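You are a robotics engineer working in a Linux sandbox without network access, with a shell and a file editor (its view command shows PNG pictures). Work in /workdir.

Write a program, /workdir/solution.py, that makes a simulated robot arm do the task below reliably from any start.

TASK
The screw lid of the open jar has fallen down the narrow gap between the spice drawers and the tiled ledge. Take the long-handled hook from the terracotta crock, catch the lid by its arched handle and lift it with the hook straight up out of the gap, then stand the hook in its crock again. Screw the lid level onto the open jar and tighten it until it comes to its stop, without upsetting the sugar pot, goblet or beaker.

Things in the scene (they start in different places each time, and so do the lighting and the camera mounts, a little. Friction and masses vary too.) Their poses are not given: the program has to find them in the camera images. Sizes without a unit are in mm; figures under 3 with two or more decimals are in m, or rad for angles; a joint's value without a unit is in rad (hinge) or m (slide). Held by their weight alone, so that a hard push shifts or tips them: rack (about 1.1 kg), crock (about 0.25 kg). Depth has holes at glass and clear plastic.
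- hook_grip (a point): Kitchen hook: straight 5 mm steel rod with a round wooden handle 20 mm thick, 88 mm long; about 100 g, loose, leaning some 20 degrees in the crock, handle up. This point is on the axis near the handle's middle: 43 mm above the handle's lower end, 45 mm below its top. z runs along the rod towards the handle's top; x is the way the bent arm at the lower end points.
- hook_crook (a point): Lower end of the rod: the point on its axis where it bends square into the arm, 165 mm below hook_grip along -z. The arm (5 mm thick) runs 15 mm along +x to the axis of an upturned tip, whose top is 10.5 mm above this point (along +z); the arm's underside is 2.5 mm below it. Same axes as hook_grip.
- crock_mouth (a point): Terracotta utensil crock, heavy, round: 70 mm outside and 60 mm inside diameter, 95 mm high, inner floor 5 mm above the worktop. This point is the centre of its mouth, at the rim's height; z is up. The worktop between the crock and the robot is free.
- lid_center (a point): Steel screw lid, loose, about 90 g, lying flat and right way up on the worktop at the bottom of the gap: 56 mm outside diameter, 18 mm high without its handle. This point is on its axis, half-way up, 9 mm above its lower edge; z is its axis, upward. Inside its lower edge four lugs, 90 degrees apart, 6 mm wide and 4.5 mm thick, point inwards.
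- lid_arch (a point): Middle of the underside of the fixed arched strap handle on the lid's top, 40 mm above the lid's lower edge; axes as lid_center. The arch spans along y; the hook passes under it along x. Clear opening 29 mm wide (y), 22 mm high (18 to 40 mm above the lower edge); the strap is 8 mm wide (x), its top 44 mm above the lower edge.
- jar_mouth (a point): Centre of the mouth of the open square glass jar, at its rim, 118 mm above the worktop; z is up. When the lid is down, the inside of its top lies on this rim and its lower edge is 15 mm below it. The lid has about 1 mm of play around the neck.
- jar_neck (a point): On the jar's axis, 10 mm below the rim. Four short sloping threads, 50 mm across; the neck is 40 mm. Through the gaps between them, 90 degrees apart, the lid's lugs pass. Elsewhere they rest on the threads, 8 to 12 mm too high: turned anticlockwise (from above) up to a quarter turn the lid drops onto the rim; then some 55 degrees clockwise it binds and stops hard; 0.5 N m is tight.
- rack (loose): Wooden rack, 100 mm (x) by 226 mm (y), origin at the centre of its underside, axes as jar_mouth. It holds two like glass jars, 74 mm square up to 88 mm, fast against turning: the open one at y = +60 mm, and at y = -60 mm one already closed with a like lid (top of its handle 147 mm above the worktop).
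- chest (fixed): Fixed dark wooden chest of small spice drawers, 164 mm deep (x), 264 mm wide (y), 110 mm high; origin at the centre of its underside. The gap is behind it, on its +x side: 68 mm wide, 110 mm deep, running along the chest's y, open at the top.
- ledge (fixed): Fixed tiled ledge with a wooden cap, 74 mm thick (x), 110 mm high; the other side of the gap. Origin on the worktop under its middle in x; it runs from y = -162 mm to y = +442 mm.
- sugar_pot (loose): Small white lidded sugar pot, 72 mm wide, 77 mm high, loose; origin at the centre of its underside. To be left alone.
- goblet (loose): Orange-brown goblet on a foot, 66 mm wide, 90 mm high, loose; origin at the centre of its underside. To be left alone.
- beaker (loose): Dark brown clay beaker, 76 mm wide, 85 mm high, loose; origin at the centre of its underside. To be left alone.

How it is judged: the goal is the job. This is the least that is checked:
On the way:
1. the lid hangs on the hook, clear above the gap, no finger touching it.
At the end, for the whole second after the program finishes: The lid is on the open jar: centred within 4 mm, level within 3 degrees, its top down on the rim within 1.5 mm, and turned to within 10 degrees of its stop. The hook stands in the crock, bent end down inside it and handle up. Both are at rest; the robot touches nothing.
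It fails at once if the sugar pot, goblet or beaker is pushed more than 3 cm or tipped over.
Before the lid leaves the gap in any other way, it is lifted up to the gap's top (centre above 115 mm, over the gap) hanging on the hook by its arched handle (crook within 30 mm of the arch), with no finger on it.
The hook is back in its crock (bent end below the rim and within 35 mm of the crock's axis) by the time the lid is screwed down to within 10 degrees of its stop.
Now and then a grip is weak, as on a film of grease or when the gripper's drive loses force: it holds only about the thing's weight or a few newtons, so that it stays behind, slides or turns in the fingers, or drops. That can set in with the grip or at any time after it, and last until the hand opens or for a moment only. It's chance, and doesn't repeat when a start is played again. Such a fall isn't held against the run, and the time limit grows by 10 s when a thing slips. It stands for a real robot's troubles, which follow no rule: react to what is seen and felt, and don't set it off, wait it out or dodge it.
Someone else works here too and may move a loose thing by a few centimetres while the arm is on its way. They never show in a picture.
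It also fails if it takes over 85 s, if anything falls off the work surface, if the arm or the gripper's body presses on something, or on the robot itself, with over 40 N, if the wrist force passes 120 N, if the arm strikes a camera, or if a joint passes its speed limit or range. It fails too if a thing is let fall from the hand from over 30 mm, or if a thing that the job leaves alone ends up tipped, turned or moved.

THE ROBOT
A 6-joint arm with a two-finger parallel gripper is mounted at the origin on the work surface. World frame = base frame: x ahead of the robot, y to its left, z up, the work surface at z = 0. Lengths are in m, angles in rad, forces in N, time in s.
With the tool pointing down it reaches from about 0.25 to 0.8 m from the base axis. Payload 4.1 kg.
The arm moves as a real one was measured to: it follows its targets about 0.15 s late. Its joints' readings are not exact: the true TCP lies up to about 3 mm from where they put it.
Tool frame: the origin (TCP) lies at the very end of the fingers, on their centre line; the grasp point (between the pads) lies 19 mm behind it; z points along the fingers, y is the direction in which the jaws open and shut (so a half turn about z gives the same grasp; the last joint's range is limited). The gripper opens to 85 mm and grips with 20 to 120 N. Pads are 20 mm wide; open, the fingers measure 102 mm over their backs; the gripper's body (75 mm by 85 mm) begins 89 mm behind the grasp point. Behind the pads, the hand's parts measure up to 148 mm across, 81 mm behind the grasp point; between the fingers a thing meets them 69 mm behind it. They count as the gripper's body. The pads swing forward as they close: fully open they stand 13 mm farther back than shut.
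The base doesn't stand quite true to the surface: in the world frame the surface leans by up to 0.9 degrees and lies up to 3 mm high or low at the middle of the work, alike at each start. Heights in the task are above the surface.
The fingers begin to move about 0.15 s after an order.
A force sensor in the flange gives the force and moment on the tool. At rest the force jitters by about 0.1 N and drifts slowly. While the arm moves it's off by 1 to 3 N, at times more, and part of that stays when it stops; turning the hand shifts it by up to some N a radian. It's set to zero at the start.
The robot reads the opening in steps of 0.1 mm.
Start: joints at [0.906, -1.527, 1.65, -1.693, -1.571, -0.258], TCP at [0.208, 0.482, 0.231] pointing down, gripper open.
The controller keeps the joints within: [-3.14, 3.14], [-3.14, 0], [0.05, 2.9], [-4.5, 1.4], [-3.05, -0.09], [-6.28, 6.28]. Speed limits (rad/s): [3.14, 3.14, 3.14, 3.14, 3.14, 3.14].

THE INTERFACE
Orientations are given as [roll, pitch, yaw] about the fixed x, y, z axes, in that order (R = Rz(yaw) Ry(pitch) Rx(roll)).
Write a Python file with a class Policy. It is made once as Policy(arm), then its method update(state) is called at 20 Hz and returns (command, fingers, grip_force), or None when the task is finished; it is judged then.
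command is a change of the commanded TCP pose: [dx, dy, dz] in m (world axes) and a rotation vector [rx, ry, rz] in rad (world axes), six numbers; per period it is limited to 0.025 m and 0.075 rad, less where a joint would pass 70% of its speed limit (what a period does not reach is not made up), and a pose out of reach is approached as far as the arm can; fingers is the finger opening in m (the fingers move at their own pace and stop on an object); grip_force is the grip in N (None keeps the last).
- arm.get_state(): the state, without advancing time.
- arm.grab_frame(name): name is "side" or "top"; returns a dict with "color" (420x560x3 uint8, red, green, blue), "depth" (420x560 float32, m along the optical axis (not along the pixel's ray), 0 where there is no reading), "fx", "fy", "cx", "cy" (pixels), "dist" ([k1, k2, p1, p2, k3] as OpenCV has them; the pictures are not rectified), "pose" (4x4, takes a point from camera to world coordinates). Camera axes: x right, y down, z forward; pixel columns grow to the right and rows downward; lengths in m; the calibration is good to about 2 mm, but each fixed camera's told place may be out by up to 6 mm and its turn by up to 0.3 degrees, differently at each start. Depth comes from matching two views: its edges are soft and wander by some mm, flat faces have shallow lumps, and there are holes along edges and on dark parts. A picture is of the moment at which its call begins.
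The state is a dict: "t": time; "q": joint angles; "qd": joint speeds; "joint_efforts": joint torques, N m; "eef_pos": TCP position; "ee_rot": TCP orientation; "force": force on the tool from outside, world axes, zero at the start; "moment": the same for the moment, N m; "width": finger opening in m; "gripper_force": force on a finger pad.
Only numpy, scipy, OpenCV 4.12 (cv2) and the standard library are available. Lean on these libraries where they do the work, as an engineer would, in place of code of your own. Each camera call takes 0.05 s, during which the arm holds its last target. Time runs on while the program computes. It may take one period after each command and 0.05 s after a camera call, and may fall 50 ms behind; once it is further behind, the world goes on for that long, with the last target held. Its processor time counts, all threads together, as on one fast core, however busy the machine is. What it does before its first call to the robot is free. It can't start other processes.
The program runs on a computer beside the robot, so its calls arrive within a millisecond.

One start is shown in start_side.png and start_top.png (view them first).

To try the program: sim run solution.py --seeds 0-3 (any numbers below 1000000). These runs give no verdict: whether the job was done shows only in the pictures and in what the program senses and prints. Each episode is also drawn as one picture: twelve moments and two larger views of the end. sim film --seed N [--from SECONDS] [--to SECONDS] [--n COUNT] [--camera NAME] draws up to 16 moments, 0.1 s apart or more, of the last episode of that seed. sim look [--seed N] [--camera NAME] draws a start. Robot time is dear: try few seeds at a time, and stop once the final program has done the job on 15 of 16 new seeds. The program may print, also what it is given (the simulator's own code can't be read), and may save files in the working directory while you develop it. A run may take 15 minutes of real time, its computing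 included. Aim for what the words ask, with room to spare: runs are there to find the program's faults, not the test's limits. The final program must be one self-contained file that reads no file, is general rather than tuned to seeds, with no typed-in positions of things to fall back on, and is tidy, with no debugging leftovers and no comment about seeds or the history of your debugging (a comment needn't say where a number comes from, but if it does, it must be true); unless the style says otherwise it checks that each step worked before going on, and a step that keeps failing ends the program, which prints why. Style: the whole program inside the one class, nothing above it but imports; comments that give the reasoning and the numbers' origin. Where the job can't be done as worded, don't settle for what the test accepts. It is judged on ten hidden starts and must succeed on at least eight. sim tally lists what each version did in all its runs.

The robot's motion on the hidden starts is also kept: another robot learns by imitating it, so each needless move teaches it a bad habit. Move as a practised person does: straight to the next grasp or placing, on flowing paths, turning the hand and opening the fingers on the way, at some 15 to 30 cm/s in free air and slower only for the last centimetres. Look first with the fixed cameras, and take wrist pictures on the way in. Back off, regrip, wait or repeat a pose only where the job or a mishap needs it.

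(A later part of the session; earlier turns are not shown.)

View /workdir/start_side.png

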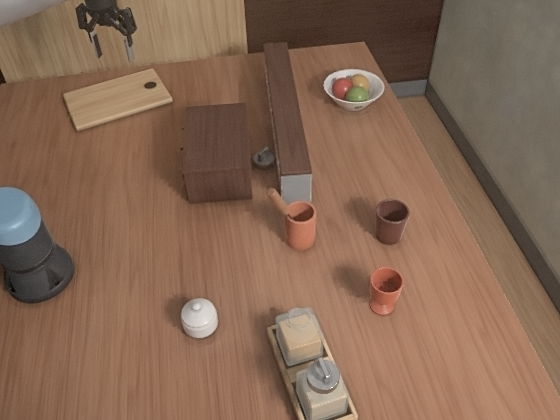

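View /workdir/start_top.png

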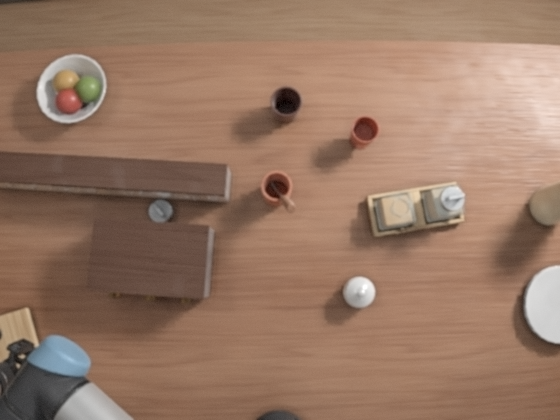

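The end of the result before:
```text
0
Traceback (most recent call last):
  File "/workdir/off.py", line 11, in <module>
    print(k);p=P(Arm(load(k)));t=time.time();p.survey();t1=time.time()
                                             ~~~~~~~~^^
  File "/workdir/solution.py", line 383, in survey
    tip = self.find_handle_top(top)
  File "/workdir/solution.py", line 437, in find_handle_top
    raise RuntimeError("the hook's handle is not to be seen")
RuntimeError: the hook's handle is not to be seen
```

```bash
cd /workdir; python3 - <<'E'
s=open('solution.py').read()
s=s.replace("""            view.xyz = cv2.transform(view.camera.rays * depth""","""            depth[depth == 0] = 9.0
            view.xyz = cv2.transform(view.camera.rays * depth""")
open('solution.py','w').write(s)
E
python3 off.py
```

```text
0
    hook [ 149.845 -165.198   20.707] [0.0084 0.0222 0.0075]
    gap 0.18601106829773473 [np.float32(0.16380934), np.float32(0.07417434)]
    lid top 34 [0.     0.     0.0031] 0.0005701893410720972
    crocks [array([ 0.6315, -0.0342,  0.    ]), array([ 0.6309, -0.0372,  0.    ])] lid [0.5835 0.2843 0.    ] -88.33797193773484 off 0.00010636803324426633
    rack [ 0.5678 -0.3103  0.    ] -0.26496286785981393 spot [ 0.4615 -0.0261  0.    ] frame [ 0.    -0.    -0.005]
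    lid top 48 [0.0001 0.0002 0.0016] 0.0016292541448378675
  SIDE (array([-2.2435,  1.4486,  0.    ]), np.float64(-6.37204931030173))
       holes [ 0.5659 -0.3046 -0.1933]
       edges [  -0.0429   -0.6339    4.9909 -159.595 ] 132 0.803030303030303
       edges [   0.0517   -0.069    -1.233  -127.0255] 132 0.8257575757575758
  rack [ 0.5659 -0.3053  0.    ] -0.18959023106592374 T 0.3699915409088135 0.08333539962768555 0.10321259498596191
1
    hook [142.9028 173.8743  27.5374] [0.0236 0.0116 0.0075]
    gap 0.1843507126904813 [np.float32(0.163302), np.float32(0.07565161)]
    lid top 30 [-0.     -0.      0.0022] 0.0005522883556364714
    crocks [array([ 0.5823, -0.0421,  0.    ]), array([ 0.5849, -0.0523,  0.    ])] lid [0.5708 0.2466 0.    ] -45.80284542397062 off 0.00045557341317913275
    rack [ 0.5148 -0.2481  0.    ] -0.09835682445058969 spot [ 0.4041 -0.0335  0.    ] frame [ 0.     -0.     -0.0032]
    lid top 32 [0.0001 0.001  0.0034] 0.0016331637837541453
  SIDE (array([ 2.2302, -1.5348,  0.    ]), np.float64(13.804269052957169))
       holes [ 0.5141 -0.242  -0.0293]
       edges [   0.2876   -1.1917    0.9736 -263.0264] 131 0.9083969465648855
       edges [  -0.0646   -0.0108    0.3031 -248.8275] 130 0.9307692307692308
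  rack [ 0.5143 -0.2432  0.    ] -0.028027372170362972 T 0.37044739723205566 0.10323977470397949 0.11176729202270508
2
    hook [145.314  151.3353  25.2609] [ 0.0138 -0.0043  0.0075]
    gap 0.18772322465240654 [np.float32(0.16137318), np.float32(0.072141595)]
    lid top 34 [-0.     -0.      0.0025] 0.0004541333618422179
    crocks [array([ 0.6399, -0.0226,  0.    ]), array([ 0.6446, -0.0252,  0.    ])] lid [0.5666 0.2519 0.    ] -75.17797049010522 off -3.62979490978117e-05
    rack [ 0.5269 -0.2585  0.    ] 0.011960511438666277 spot [ 0.4724 -0.0176  0.    ] frame [ 0.     -0.     -0.0029]
    lid top 48 [-0.0001 -0.      0.0014] 0.0013296098525948828
  SIDE (array([-3.4893,  2.725 ,  0.    ]), np.float64(20.926297268472336))
       holes [ 0.5216 -0.2504  0.0809]
       edges [   0.8284   -0.8914   -2.1072 -169.3026] 126 0.8968253968253969
       edges [  -0.0078    0.0049   -0.3596 -174.9315] 126 0.9206349206349206
  rack [ 0.5224 -0.2513  0.    ] 0.07838875938776191 T 0.3386983871459961 0.08197951316833496 0.0792551040649414
3
    hook [151.2469 167.2582  26.2058] [0.0181 0.0036 0.0075]
    gap 0.18614735409742472 [np.float32(0.16203624), np.float32(0.072196595)]
    lid top 34 [-0.      0.      0.0021] 0.0004539139195470082
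    crocks [array([ 0.5961, -0.0334,  0.    ]), array([ 0.6006, -0.0255,  0.    ])] lid [0.5561 0.1891 0.    ] -130.13878645160378 off 0.00260275173479122
    rack [ 0.512  -0.2691  0.    ] 0.22717166423775614 spot [ 0.4286 -0.0211  0.    ] frame [ 0.     -0.0001 -0.0083]
  SIDE None
       holes [ 0.5058 -0.2646  0.2765]
       edges [  0.3826  -0.6954  -1.5855 -56.2072] 130 0.9153846153846154
       edges [ -0.0048  -0.0102   0.1783 -52.1806] 131 0.9389312977099237
  rack [ 0.5062 -0.2653  0.    ] 0.275099037000687 T 0.34902119636535645 0.019846677780151367 0.07258486747741699
4
    hook [-177.1424 -168.6481   23.1241] [0.0094 0.006  0.0075]
    gap 0.18481330669348894 [np.float32(0.16382973), np.float32(0.07394697)]
    lid top 32 [ 0.    -0.     0.002] 0.0005007794005967852
    crocks [array([ 0.6326, -0.0028,  0.    ]), array([ 0.6338, -0.0114,  0.    ])] lid [0.5878 0.252  0.    ] -117.25457514272063 off 0.0028784149897559336
    rack [ 0.5248 -0.2488  0.    ] -0.14742460391921286 spot [ 0.4632 -0.0052  0.    ] frame [ 0.     -0.     -0.0039]
    lid top 43 [0.0001 0.0001 0.0009] 0.001124282099155641
  SIDE (array([-1.2991, -2.6449,  0.    ]), np.float64(-73.71989610658215))
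       holes [ 0.5227 -0.2455 -0.0752]
       edges [   0.3695   -0.8075    1.8368 -310.3922] 125 0.968
       edges [  -0.0232   -0.0268   -0.4827 -320.9252] 124 0.9596774193548387
  rack [ 0.5231 -0.2463  0.    ] -0.07385532678175533 T 0.32337284088134766 0.06802773475646973 0.07385873794555664
5
    hook [138.3453 138.6629  20.7996] [ 0.0046 -0.0038  0.0075]
    gap 0.18722257519917207 [np.float32(0.16398467), np.float32(0.07431015)]
    lid top 28 [0.0001 0.0001 0.0026] 0.00045192600906827484
    crocks [array([ 0.6052, -0.0392,  0.    ]), array([ 0.6006, -0.0407,  0.    ])] lid [0.5801 0.3422 0.    ] -178.6216974632567 off -0.004173616119311398
    rack [ 0.5092 -0.2346  0.    ] 0.15196098827900695 spot [ 0.4333 -0.0287  0.    ] frame [ 0.     -0.     -0.0058]
    lid top 32 [0.     0.0003 0.0023] 0.0013347540595582217
  SIDE (array([0.8577, 4.1386, 0.    ]), np.float64(-49.87185210775811))
       holes [ 0.5091 -0.2297  0.2136]
       edges [   0.5789   -1.0904   -3.3306 -254.0167] 127 0.8267716535433071
       edges [   0.0634   -0.0702   -0.698  -271.2156] 127 0.8740157480314961
  rack [ 0.5098 -0.2309  0.    ] 0.20954569453163427 T 0.3103523254394531 0.06883597373962402 0.09084439277648926
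6
    hook [ 158.2285 -171.2494   26.8917] [0.0185 0.0169 0.0075]
    gap 0.18735550306853566 [np.float32(0.16383918), np.float32(0.07365946)]
    lid top 33 [-0.     -0.      0.0022] 0.0005604313748842591
    crocks [array([ 0.585 , -0.0605,  0.    ]), array([ 0.5839, -0.0598,  0.    ])] lid [0.5697 0.1951 0.    ] -96.88794049071478 off 0.0008908146139274154
    rack [ 0.4826 -0.2332  0.    ] 0.12327052361047564 spot [ 0.4054 -0.0427  0.    ] frame [ 0.     -0.     -0.0069]
    lid top 48 [0.0005 0.0003 0.0012] 0.0012992262471673071
  SIDE (array([5.254, 3.403, 0.   ]), np.float64(-23.66362492693468))
       holes [ 0.4837 -0.2261  0.1668]
       edges [  -0.1437   -1.2992    3.7179 -147.5957] 129 0.6744186046511628
       edges [  -0.0048   -0.0088   -0.1833 -140.2754] 128 0.8125
  rack [ 0.4836 -0.2274  0.    ] 0.17030884612989106 T 0.33694982528686523 0.10763049125671387 0.08366155624389648
7
    hook [-138.1857 -126.9942   20.8754] [-0.0003  0.0085  0.0075]
    gap 0.1865233848158594 [np.float32(0.16177036), np.float32(0.074307926)]
    lid top 35 [ 0.0002 -0.      0.0023] 0.0006341993781587398
    crocks [array([ 0.6362, -0.0144,  0.    ]), array([ 0.6372, -0.014 ,  0.    ])] lid [0.5738 0.2788 0.    ] -71.54706992236589 off 0.002592923004484199
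    rack [ 0.508  -0.2758  0.    ] -0.023372217152808572 spot [ 0.4668 -0.0104  0.    ] frame [ 0.     -0.     -0.0048]
    lid top 37 [-0.0005  0.0005  0.0036] 0.0012413261780443786
  SIDE (array([-2.2036,  0.7577,  0.    ]), np.float64(31.57686574687013))
       holes [ 0.5061 -0.2708  0.039 ]
       edges [   1.0175   -0.7633   -6.627  -124.2351] 129 0.8062015503875969
       edges [   0.0089   -0.0066    0.254  -109.4189] 129 0.8449612403100775
  rack [ 0.5071 -0.2716  0.    ] 0.03258210993964596 T 0.3541569709777832 0.07519388198852539 0.08062529563903809
```

```bash
cd /workdir; sed -i 's/^for k in range(8):/for k in range(8) if __name__=="__main__" else []:/' off.py; cat > v.py <<'E'
from off import *
P.note=lambda *a:0
ims=[]
for k in range(8):
    p=P(Arm(load(k)));p.survey();r=[]
    for n in('top','side'):
        v=p.look(n);q=p.points(v,p.crock,.1);q=q[q[:,2]>.02];im=np.zeros((440,440,3),np.uint8)
        f=lambda x:tuple((220+2500*np.array([-(x[1]-p.crock[1]),-(x[0]-p.crock[0])])-[0,60]).astype(int).tolist())
        for x,c in zip(q,cm(q[None,:,2],0,.22)[0]):cv2.circle(im,f(x),2,c.tolist(),-1)
        for rr in(30,35):cv2.circle(im,f(p.crock),int(rr*2.5),(255,255,255))
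        cv2.line(im,f(p.crook),f(p.crook+.21*p.axis),(255,255,255));ims.append(im)
cv2.imwrite('o.png',np.vstack([np.hstack(ims[i:i+4]) for i in(0,4,8,12)]))
E
python3 v.py
```

View /workdir/o.png

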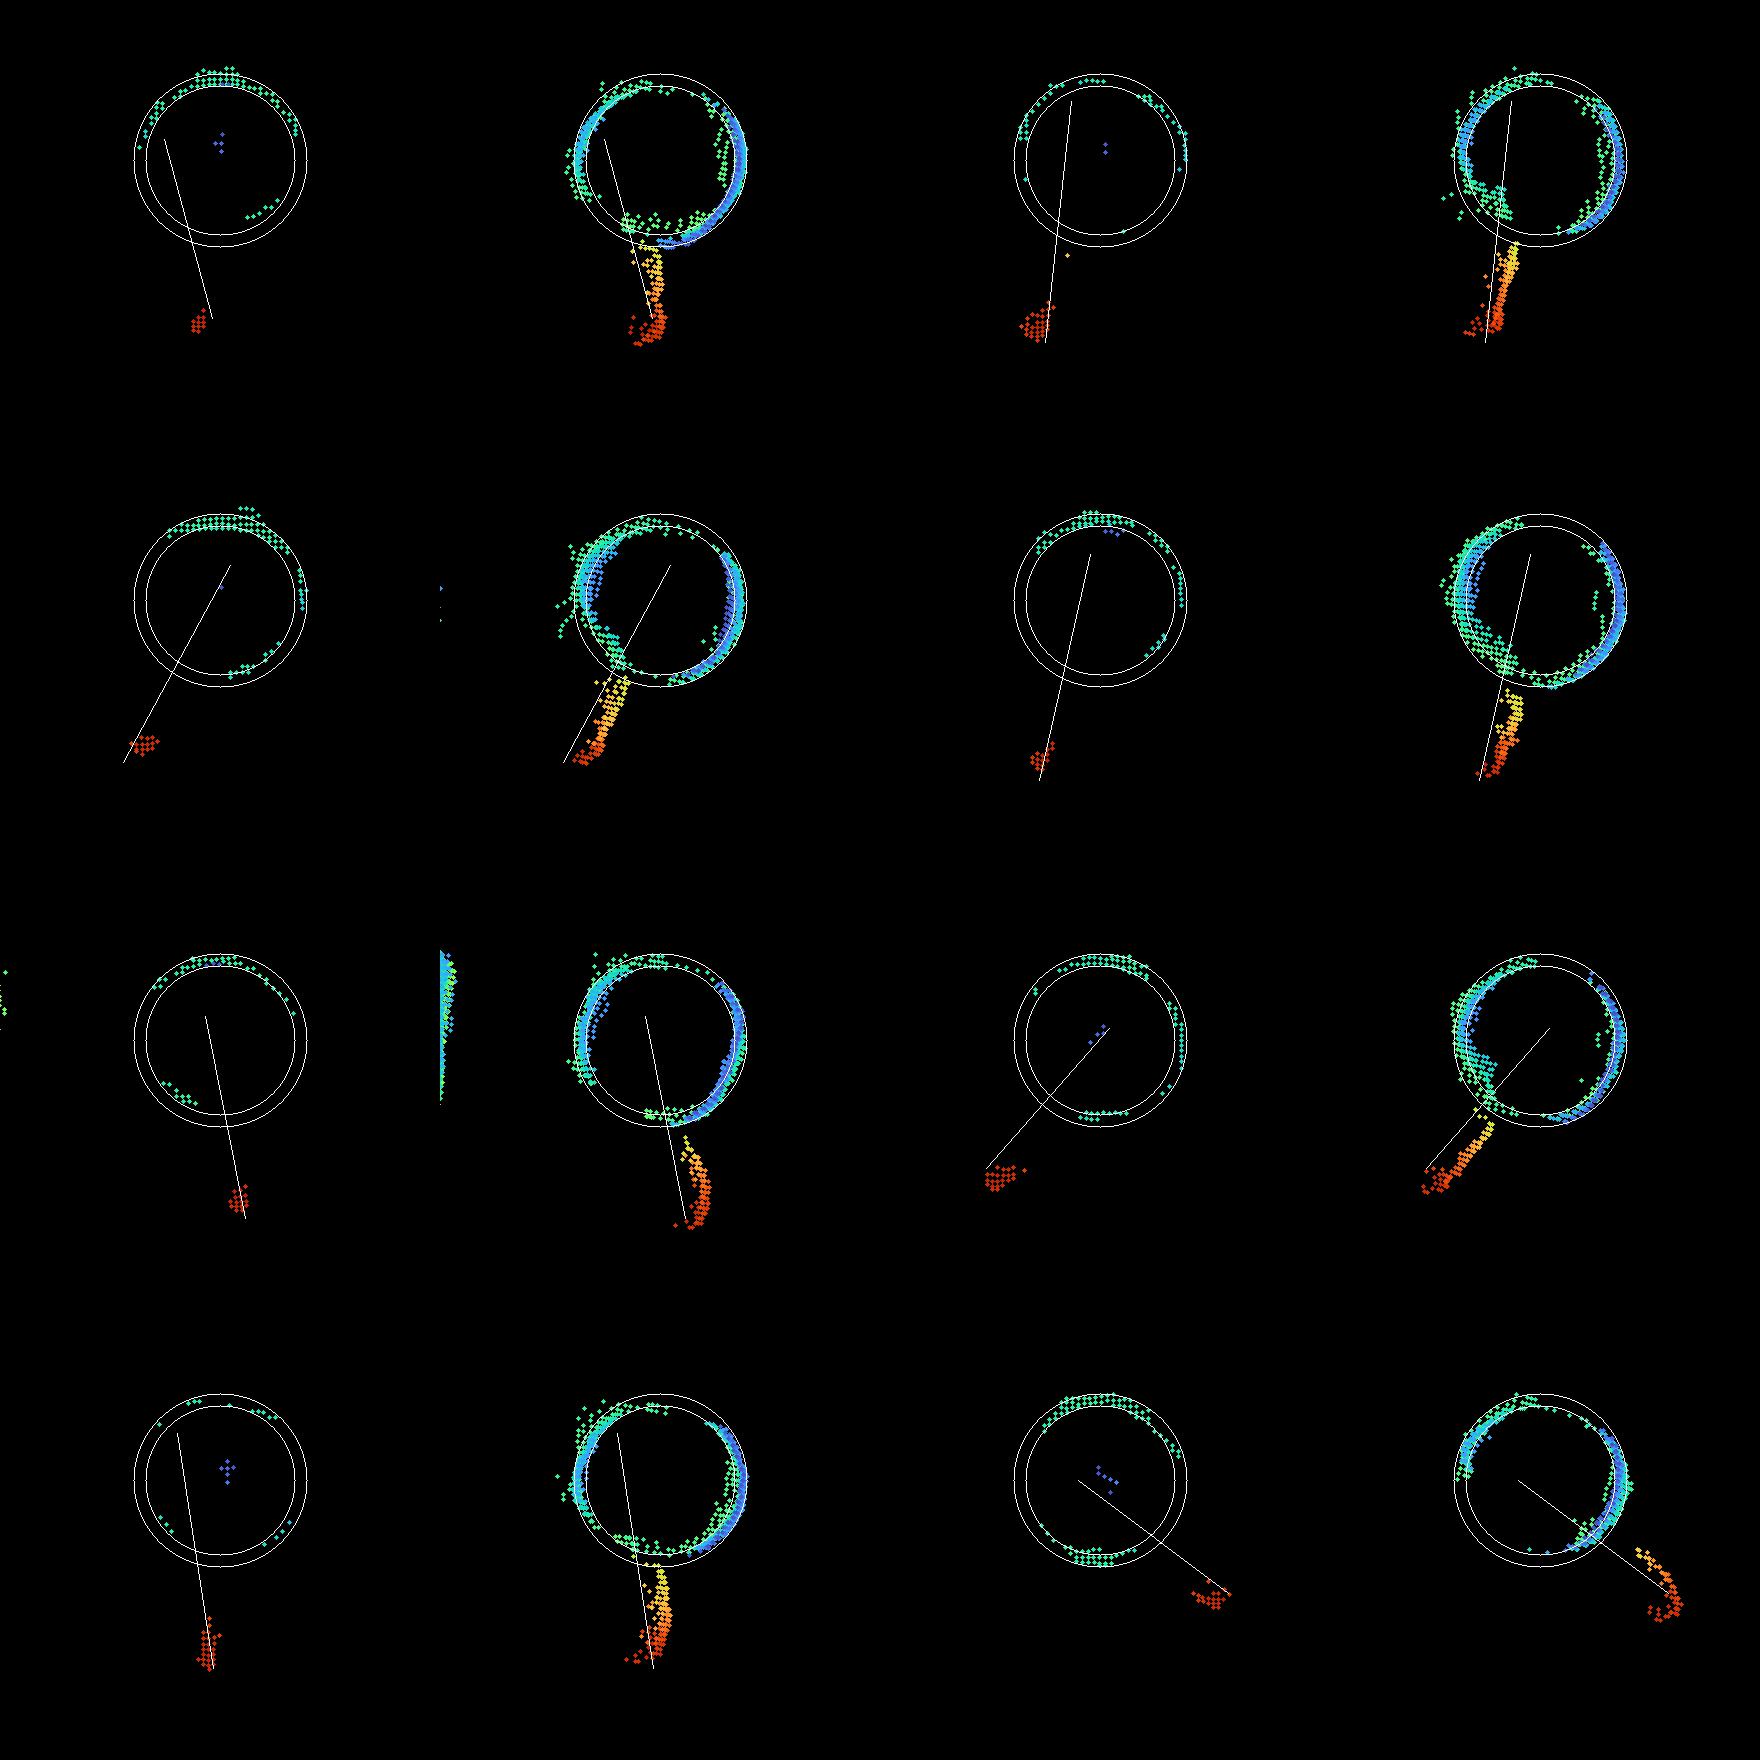

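```bash
cd /workdir; cat > ed.py <<'E'
import re
def sub(name,new,f='solution.py'):
    s=open(f).read()
    m=re.search(r'^    def %s\(.*?(?=^    (?:def |@|# -----)|\Z)'%name,s,re.S|re.M)
    assert m,name
    open(f,'w').write(s[:m.start()]+(new.strip('\n')+'\n\n' if new else '')+s[m.end():])
def rep(a,b,f='solution.py'):
    s=open(f).read();assert s.count(a)==1,(s.count(a),a);open(f,'w').write(s.replace(a,b))
E
python3 - <<'E'
from ed import *
sub('fit_hook','''
    def fit_hook(self, views):
        cores = []
        for view in views:
            skin = self.points(view, self.crock, 0.11)
            skin = skin[(skin[:, 2] > 0.125) & (skin[:, 2] < 0.215)]
            rays = skin - view.camera.pose[:3, 3]
            cores.append(skin + 0.007 * rays / np.linalg.norm(rays, axis=1, keepdims=True))
        core = np.vstack(cores)

        def line(x):
            rim = self.crock + 0.0273 * self.ray(x[0]) + self.CROCK_RIM * self.UP
            return rim, np.sin(x[1]) * self.ray(x[0]) + np.cos(x[1]) * self.UP

        def misfit(x):
            rim, axis = line(x)
            return np.cross(core - rim, axis).ravel()

        start = [self.heading(np.median(core, axis=0) - self.crock), 0.35]
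        rim, self.axis = line(least_squares(misfit, start, loss="soft_l1", f_scale=0.005).x)
        self.crook = rim - self.axis * (self.CROCK_RIM - self.CROCK_FLOOR - self.ROD) / self.axis[2]
        self.note("hook", np.degrees([self.heading(self.axis), np.arccos(self.axis[2])]), self.crook - self.crock)
''')
sub('find_lid','''
    def find_lid(self, view, near, radius, in_gap=False):
        xyz = self.cloud(view)
        mask = (xyz[..., 2] > 0.010) & (xyz[..., 2] < 0.05)
        mask &= np.hypot(xyz[..., 0] - near[0], xyz[..., 1] - near[1]) < radius
        if in_gap:
            mask &= abs((xyz - self.gap_middle) @ self.gap_across) < 0.024
        mask = cv2.morphologyEx((mask & (self.warmth(view.color) < 0.1)).astype(np.uint8), cv2.MORPH_OPEN, np.ones((3, 3)))
        blob = next(self.blobs(view, mask), None)
        if blob is None or len(blob) < 80:
            return None
        centre = self.fit_lid_top(view, blob.mean(axis=0) * [1, 1, 0])
        return centre, self.fit_arch(view, centre)

    def fit_arch(self, view, centre):
        height = self.cloud(view)[..., 2]
        clear = cv2.erode(((height < 0.055) & (height > -0.02)).astype(np.float32), np.ones((5, 5)))
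        yaws = np.radians(np.arange(0, 180, 3))
        across, along = self.ray(yaws)[:, None, None], self.ray(yaws + np.pi / 2)[:, None, None]
        s = np.linspace(-0.016, 0.016, 13)[:, None]
        sides = np.array([0, -0.009, 0.009])[:, None, None]
        uv = self.project(view, centre + 0.043 * self.UP + s * along + sides * across)
        shifts = np.mgrid[-2:3, -2:3].reshape(2, -1).T
        uv = uv + shifts[:, None, None, None]
        z, ok = (self.sample(image, uv.reshape(len(shifts), -1, 2)).reshape(uv.shape[:-1]) for image in (np.clip(height, 0.012, 0.055), clear))
        ridge = (z[:, :, 0] - (z[:, :, 1] + z[:, :, 2]) / 2) * ok[:, :, 0]
        score = ridge.mean(axis=2).max(axis=0)
        weight = np.maximum(score - 0.85 * score.max(), 0)
        return np.angle(weight @ np.exp(2j * yaws)) / 2
''')
E
python3 off.py | egrep "hook|SIDE|crocks"
```

```text
    hook [172.8816  22.7621] [ 0.0093 -0.0012  0.0075]
    crocks [array([ 0.6315, -0.0342,  0.    ]), array([ 0.6309, -0.0372,  0.    ])] lid [0.5835 0.2843 0.    ] 85.91961626982453 off 9.893683298586726e-05
  SIDE (array([-2.2362,  1.4471,  0.    ]), np.float64(1.324650910124599))
    hook [159.0112  23.2666] [ 0.0096 -0.0037  0.0075]
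    crocks [array([ 0.5823, -0.0421,  0.    ]), array([ 0.5849, -0.0523,  0.    ])] lid [0.5708 0.2466 0.    ] 11.188010972768254 off 0.0004557354693220963
  SIDE (array([ 2.3688, -1.4306,  0.    ]), np.float64(1.278001628741788))
    hook [151.2943  24.7384] [ 0.0114 -0.0063  0.0075]
    crocks [array([ 0.6399, -0.0226,  0.    ]), array([ 0.6446, -0.0252,  0.    ])] lid [0.5666 0.2519 0.    ] -74.48934933118498 off -3.665495544343838e-05
  SIDE (array([-3.4891,  2.724 ,  0.    ]), np.float64(14.317878372062031))
    hook [161.1288  23.6757] [ 0.0105 -0.0036  0.0075]
    crocks [array([ 0.5961, -0.0334,  0.    ]), array([ 0.6006, -0.0255,  0.    ])] lid [0.5562 0.1891 0.    ] 3.080634720729584 off 0.0026126945232295283
  SIDE None
    hook [-170.0062   22.7878] [0.0093 0.0016 0.0075]
    crocks [array([ 0.6326, -0.0028,  0.    ]), array([ 0.6338, -0.0114,  0.    ])] lid [0.5878 0.252  0.    ] -6.782543421005694 off 0.0028699974903858842
  SIDE (array([-1.3411, -2.5814,  0.    ]), np.float64(-6.860685400421788))
    hook [142.7131  24.4452] [ 0.0099 -0.0076  0.0075]
    crocks [array([ 0.6052, -0.0392,  0.    ]), array([ 0.6006, -0.0407,  0.    ])] lid [0.58   0.3421 0.    ] -44.12393447692749 off -0.004183323908366619
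  SIDE (array([0.8317, 4.1599, 0.    ]), np.float64(10.762369088175772))
    hook [175.238   22.5225] [ 0.009  -0.0007  0.0075]
    crocks [array([ 0.585 , -0.0605,  0.    ]), array([ 0.5839, -0.0598,  0.    ])] lid [0.5697 0.1951 0.    ] 58.26831483109233 off 0.0008946552486160041
  SIDE (array([5.189 , 3.4036, 0.    ]), np.float64(15.568951557614756))
    hook [-133.4505   23.2739] [0.0071 0.0075 0.0075]
    crocks [array([ 0.6362, -0.0144,  0.    ]), array([ 0.6372, -0.014 ,  0.    ])] lid [0.5738 0.2788 0.    ] -44.613599878592204 off 0.002598910533270342
  SIDE (array([-2.0846,  0.631 ,  0.    ]), np.float64(7.692506111652218))
```

```bash
cd /workdir; cat > v.py <<'E'
from off import *
P.note=lambda *a:0
ims=[]
for k in range(8):
    p=P(Arm(load(k)));p.survey();v=p.look('side');c=p.fit_lid_top(v,p.lid)
    u=p.project(v,c+.018*p.UP).astype(int)-22;a=v.color[u[1]:u[1]+44,u[0]:u[0]+44];S=10
    for im in(cv2.resize((255*(a[...,::-1]/255)**.7).astype(np.uint8),None,fx=S,fy=S,interpolation=cv2.INTER_CUBIC),cm(cv2.resize(p.warmth(a),None,fx=S,fy=S,interpolation=cv2.INTER_CUBIC),-.1,.35)):
        ring=p.ray(np.linspace(0,6.28,48))*.028
        for cc,col in((c,(0,0,255)),(p.lid,(255,255,255))):
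            q=cc+ring+.018*p.UP
            for x,s in zip((p.project(v,q)-u+.5)*S,p.in_sight(v,q)):cv2.circle(im,tuple(x.astype(int).tolist()),3 if s else 1,col,-1)
        ims.append(im)
cv2.imwrite('o.png',np.vstack([np.hstack(ims[i:i+4]) for i in(0,4,8,12)]))
E
python3 v.py
```

View /workdir/o.png

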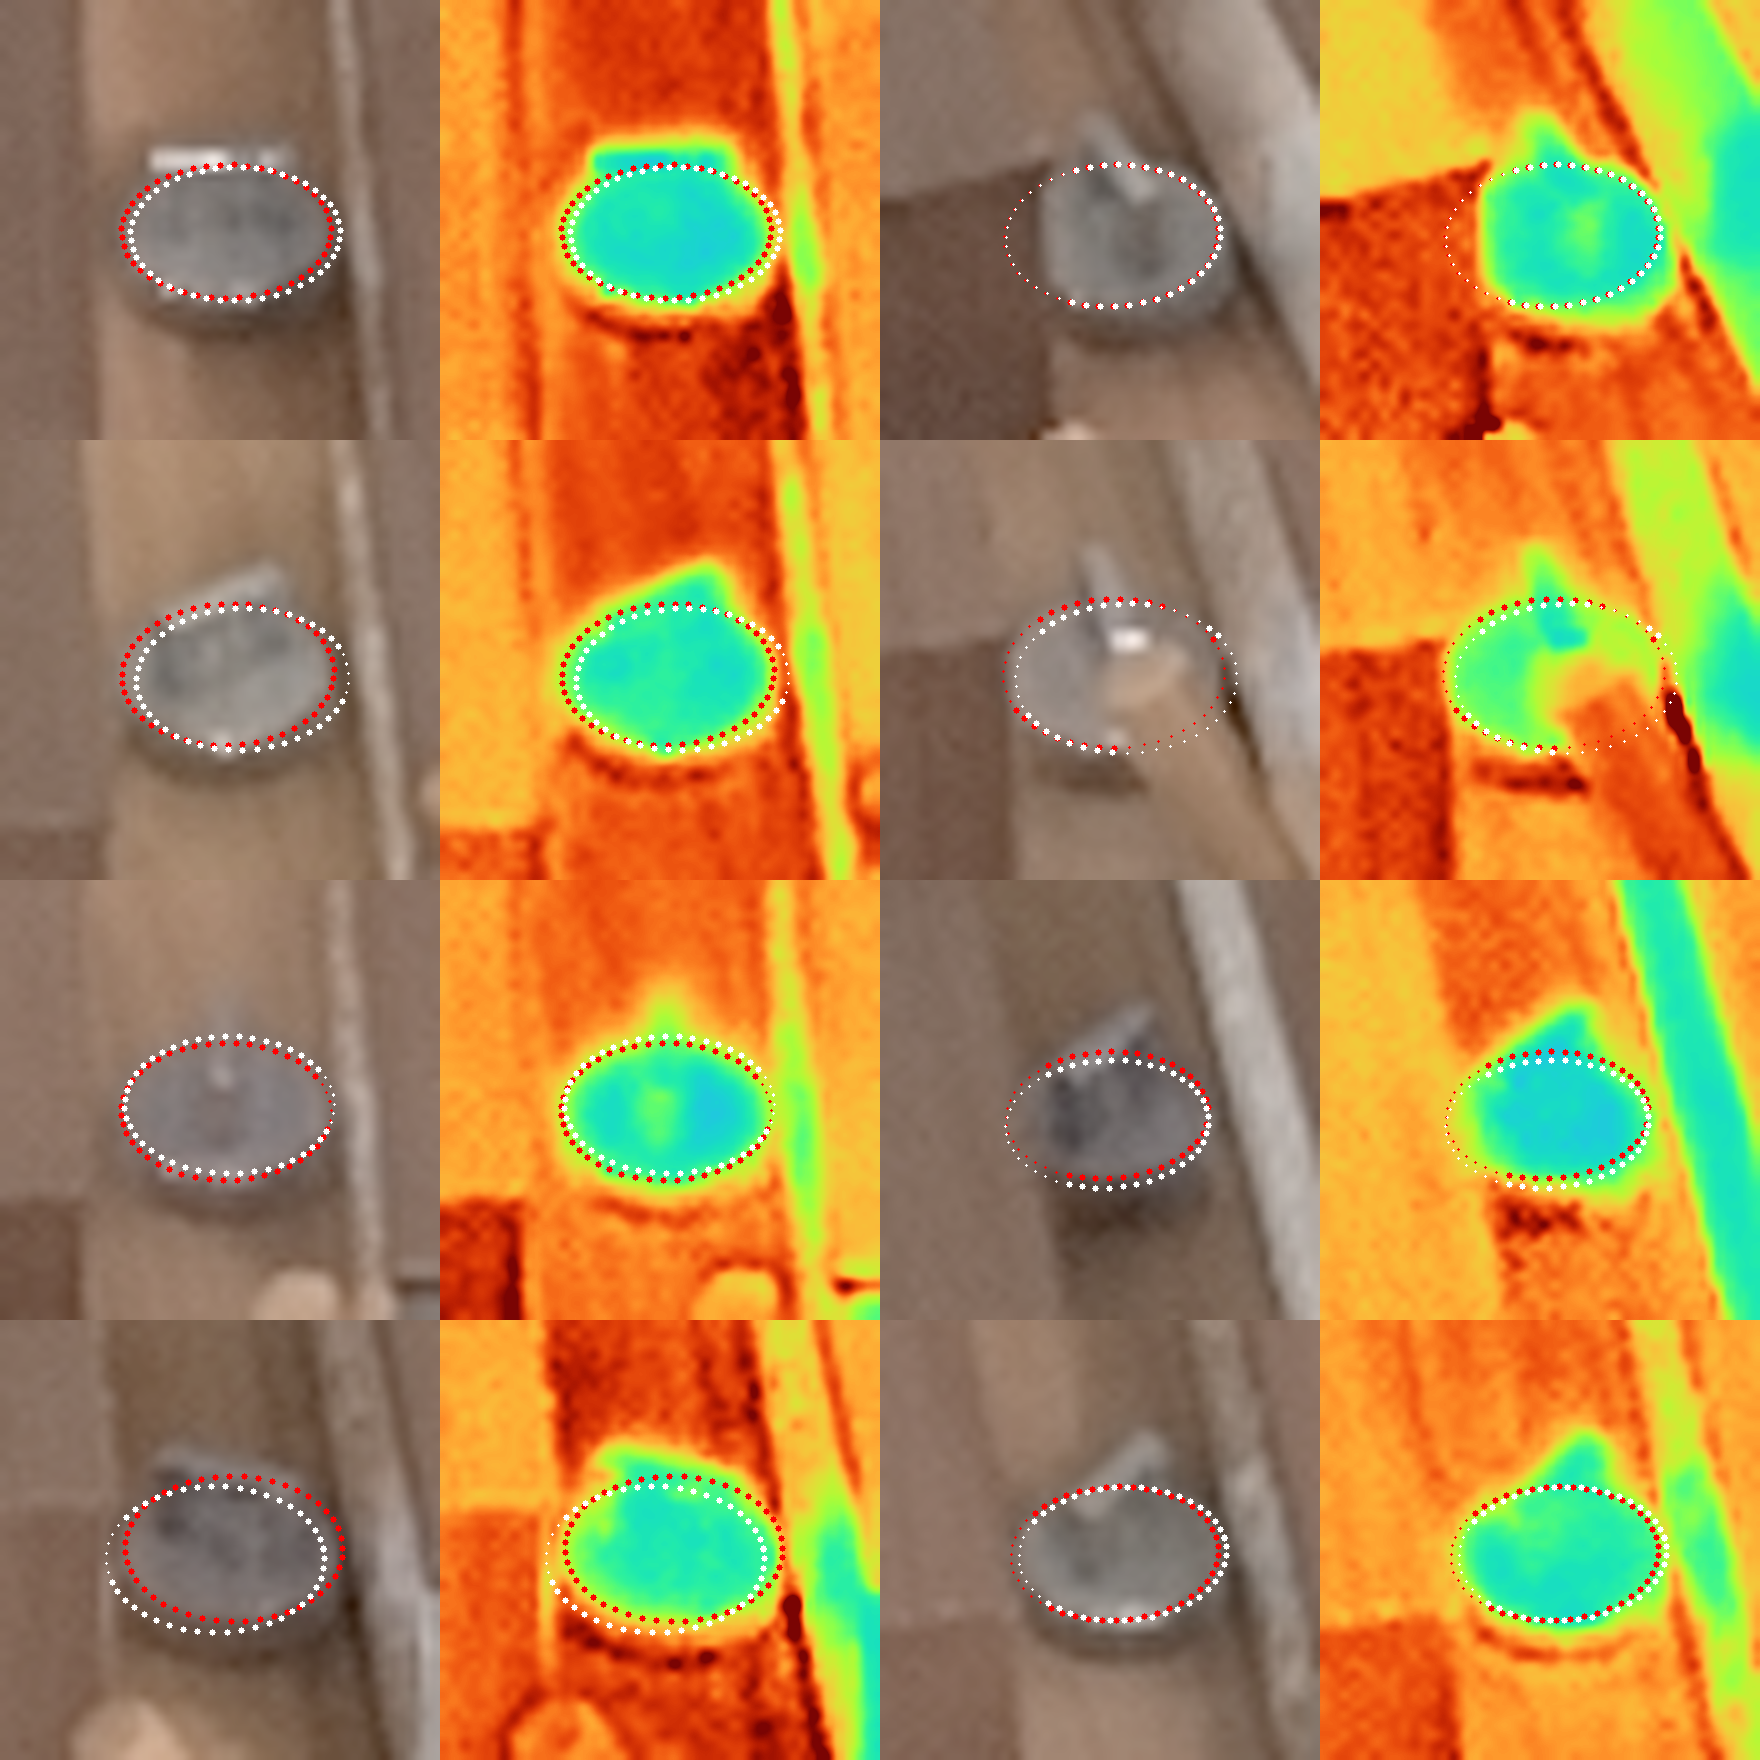

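```bash
cd /workdir; python3 - <<'E'
from ed import *
rep("def fit_lid_top(self, view, centre):","def fit_lid_top(self, view, centre, yaw=None):")
rep("""            out = ring[self.in_sight(view, top + self.LID_RADIUS * ring)]
""","""            rim = top + self.LID_RADIUS * ring
            seen = self.in_sight(view, rim)
            if yaw is not None:
                arch = np.array([x * self.ray(yaw) + y * self.ray(yaw + np.pi / 2) + z * self.UP
                                 for x in (-0.004, 0.004) for y in (-0.0185, 0.0185) for z in (self.LID_TOP, 0.044)])
                seen &= self.outside(view, centre + arch, self.project(view, rim)) > 2
            out = ring[seen]
""")
rep("        return centre, self.fit_arch(view, centre)","        yaw = self.fit_arch(view, centre)\n        return self.fit_lid_top(view, centre, yaw), yaw")
rep("self.lid = self.fit_lid_top(view, self.lid)","self.lid = self.fit_lid_top(view, self.lid, self.lid_yaw)")
E
cat > harness.py <<'E'

import pickle, time as _time
np.set_printoptions(precision=4, suppress=True, linewidth=200)
Base = Policy
class Policy(Base):
    def __init__(self, arm):
        super().__init__(arm)
        self.log, self.frames, self.notes, self.dbg = [], [], [], []
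    def note(self, *a):
        self.notes.append(' '.join(['%5.2f' % self.t] + [('%.4f' % x if isinstance(x, float) else str(x)) for x in a]))
    def look(self, name):
        v = super().look(name)
        self.frames.append(dict(name=name, t=self.t, color=v.color, depth=v.depth, p=v.p, R=v.R))
        return v
    def update(self, state):
        try:
            out = super().update(state)
        except Exception:
            import traceback; print(traceback.format_exc()); out = None
        self.log.append(dict(state, p=self.p, R=self.R, sent=self.sent.p, opening=self.opening))
        if out is None or (state['t'] > 84.5 and not hasattr(self, 'saved')):
            self.saved = 1
            tag = '%05d' % (int(self.cameras['top'].K[0, 0] + self.frames[0]['color'].sum()) % 100000)
            keep = {k: v for k, v in self.__dict__.items() if k not in ('arm', 'job') and not callable(v)}
            pickle.dump(keep, open('/workdir/data/r%s.pkl' % tag, 'wb'))
            open('/workdir/data/r%s.txt' % tag, 'w').write('\n'.join(self.notes) + '\n')
            print('TAG', tag)
        return out
E
cat > go.sh <<'E'
#!/bin/bash
cd /workdir; cat solution.py harness.py $2 > dev.py; sim run dev.py --seeds $1 > last.txt 2>&1
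python3 - <<'P'
import re,os
seed=None
for l in open('last.txt'):
    m=re.match(r'seed (\d+):',l)
    if m: seed=m[1]
    m=re.search(r'TAG (\d+)',l)
    if m:
        for e in('pkl','txt'): os.replace('data/r%s.%s'%(m[1],e),'data/s%s.%s'%(seed,e))
    elif 'printed:' not in l: print(l.rstrip().replace('(forces smoothed over 0.04 s; joint_speed as a share of its limit)',''))
P
E
chmod +x go.sh; ./go.sh 0; cat data/s0.txt
```

```text
seed 0: ran (32.7 s, 0.05 s of it while the program computed)
  peaks : {'wrist_N': 24.87, 'joint_speed': 0.55}
seed 0 drawn, picture: /workdir/pics/film_11_0.png
1 run
 0.10 hook [173.2696  22.019 ] [ 0.008  -0.0009  0.0075]
 0.10 gap 0.1847 [np.float32(0.16337961), np.float32(0.07252855)]
 0.10 lid top 33 [-0.0001 -0.      0.0032] 0.0006
 0.10 lid top 28 [0.     0.     0.0032] 0.0005
 0.10 crocks [array([ 0.6315, -0.0313,  0.    ]), array([ 0.6311, -0.0363,  0.    ])] lid [0.5837 0.283  0.    ] 85.3299 off -0.0002
 0.10 rack [ 0.5678 -0.3116  0.    ] -0.2683 spot [ 0.4616 -0.0247  0.    ] frame [ 0.     -0.     -0.0051]
 2.55 crock moved [-0.0004 -0.0007  0.    ]
 4.30 closed 0.0182 58.9995
 5.30 hook seen line 0.26 off 2.5000 0.0000 lean 0.03 match 0.91 spin 0 all 0
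 5.30    solve [  1.172    2.023   -0.2386   3.5288  -0.0621   1.1891 -16.6155] [ 0.1403  0.8848 -0.4358  0.3365  0.1175]
 6.40 hook seen line 0.16 off 1.0000 0.5000 lean 0.04 match 0.77 spin 90 all 0
 6.40    solve [ -0.0308   0.277   -0.798    4.607   -0.0807   0.8916 -28.4575] [ 0.0226  1.0289  0.209   0.2481 -0.1834 -1.1465 -0.3446  0.6076]
 6.80 hook seen line 0.13 off 1.0000 0.0000 lean 0.04 match 0.67 spin 130 all 10
 6.80    solve [  0.3177   0.1056  -0.5519   4.7218  -0.1001   0.3768 -33.4949] [-0.0091  1.0667  0.3902  0.166  -0.385  -0.8668 -0.3658  0.6193 -1.4252  0.0285  0.813 ]
 7.20 hook seen line 0.13 off 0.0000 0.5000 lean 0.03 match 0.71 spin -160 all 10
 7.20    solve [ -0.59     0.3538  -0.529    5.4784  -0.0635   0.1075 -33.4525] [-0.0046  1.062   0.3739  0.0513 -0.3516 -0.9464 -0.0857  0.5371 -1.6974  0.3667  0.5208 -0.4081 -0.4921  1.3235]
 7.20 lid top 27 [0.0001 0.     0.0007] 0.0009
 7.20 lid side [0.5799 0.2842 0.    ]
13.90 crock [ 0.6305 -0.0341  0.    ]
16.10 lid top 48 [-0.      0.0001  0.0013] 0.0010
16.10 lid top 33 [0.     0.     0.0003] 0.0007
16.10 lid on table [-0.0011 -0.0043  0.    ]
17.15 lid top 48 [-0.      0.      0.0011] 0.0011
17.15 lid top 32 [ 0.     -0.      0.0002] 0.0007
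17.15 lid on table [-0.0011 -0.0044  0.    ]
18.50 closed 0.0521 58.9213
19.55    holes [ 0.5659 -0.3035 -0.1934]
19.55    edges [  -0.0773   -0.6195    5.4658 -175.2656] 132 0.7879
19.55    edges [   0.0918   -0.082    -2.092  -118.213 ] 132 0.8030
19.55 rack [ 0.5659 -0.3042  0.    ] -0.1900
20.80    edges [   -0.8494    -1.1214 -1511.8242] 63 0.6508
20.80    edges [    0.0904     0.8622 -1116.0305] 63 0.7302
20.80    edges [   0.0505    0.4118 -905.8634] 63 0.7302
20.80 held lid [-0.0007  0.0002  0.    ]
22.15 landed [ 0.5651 -0.305   0.1154]
25.50 dropped 0.7600 [ 0.5653 -0.3046  0.1055]
26.10 down [ 0.5655 -0.3048  0.1045]
29.80 tight 1.0950 [ 0.5655 -0.3048  0.1045]
```

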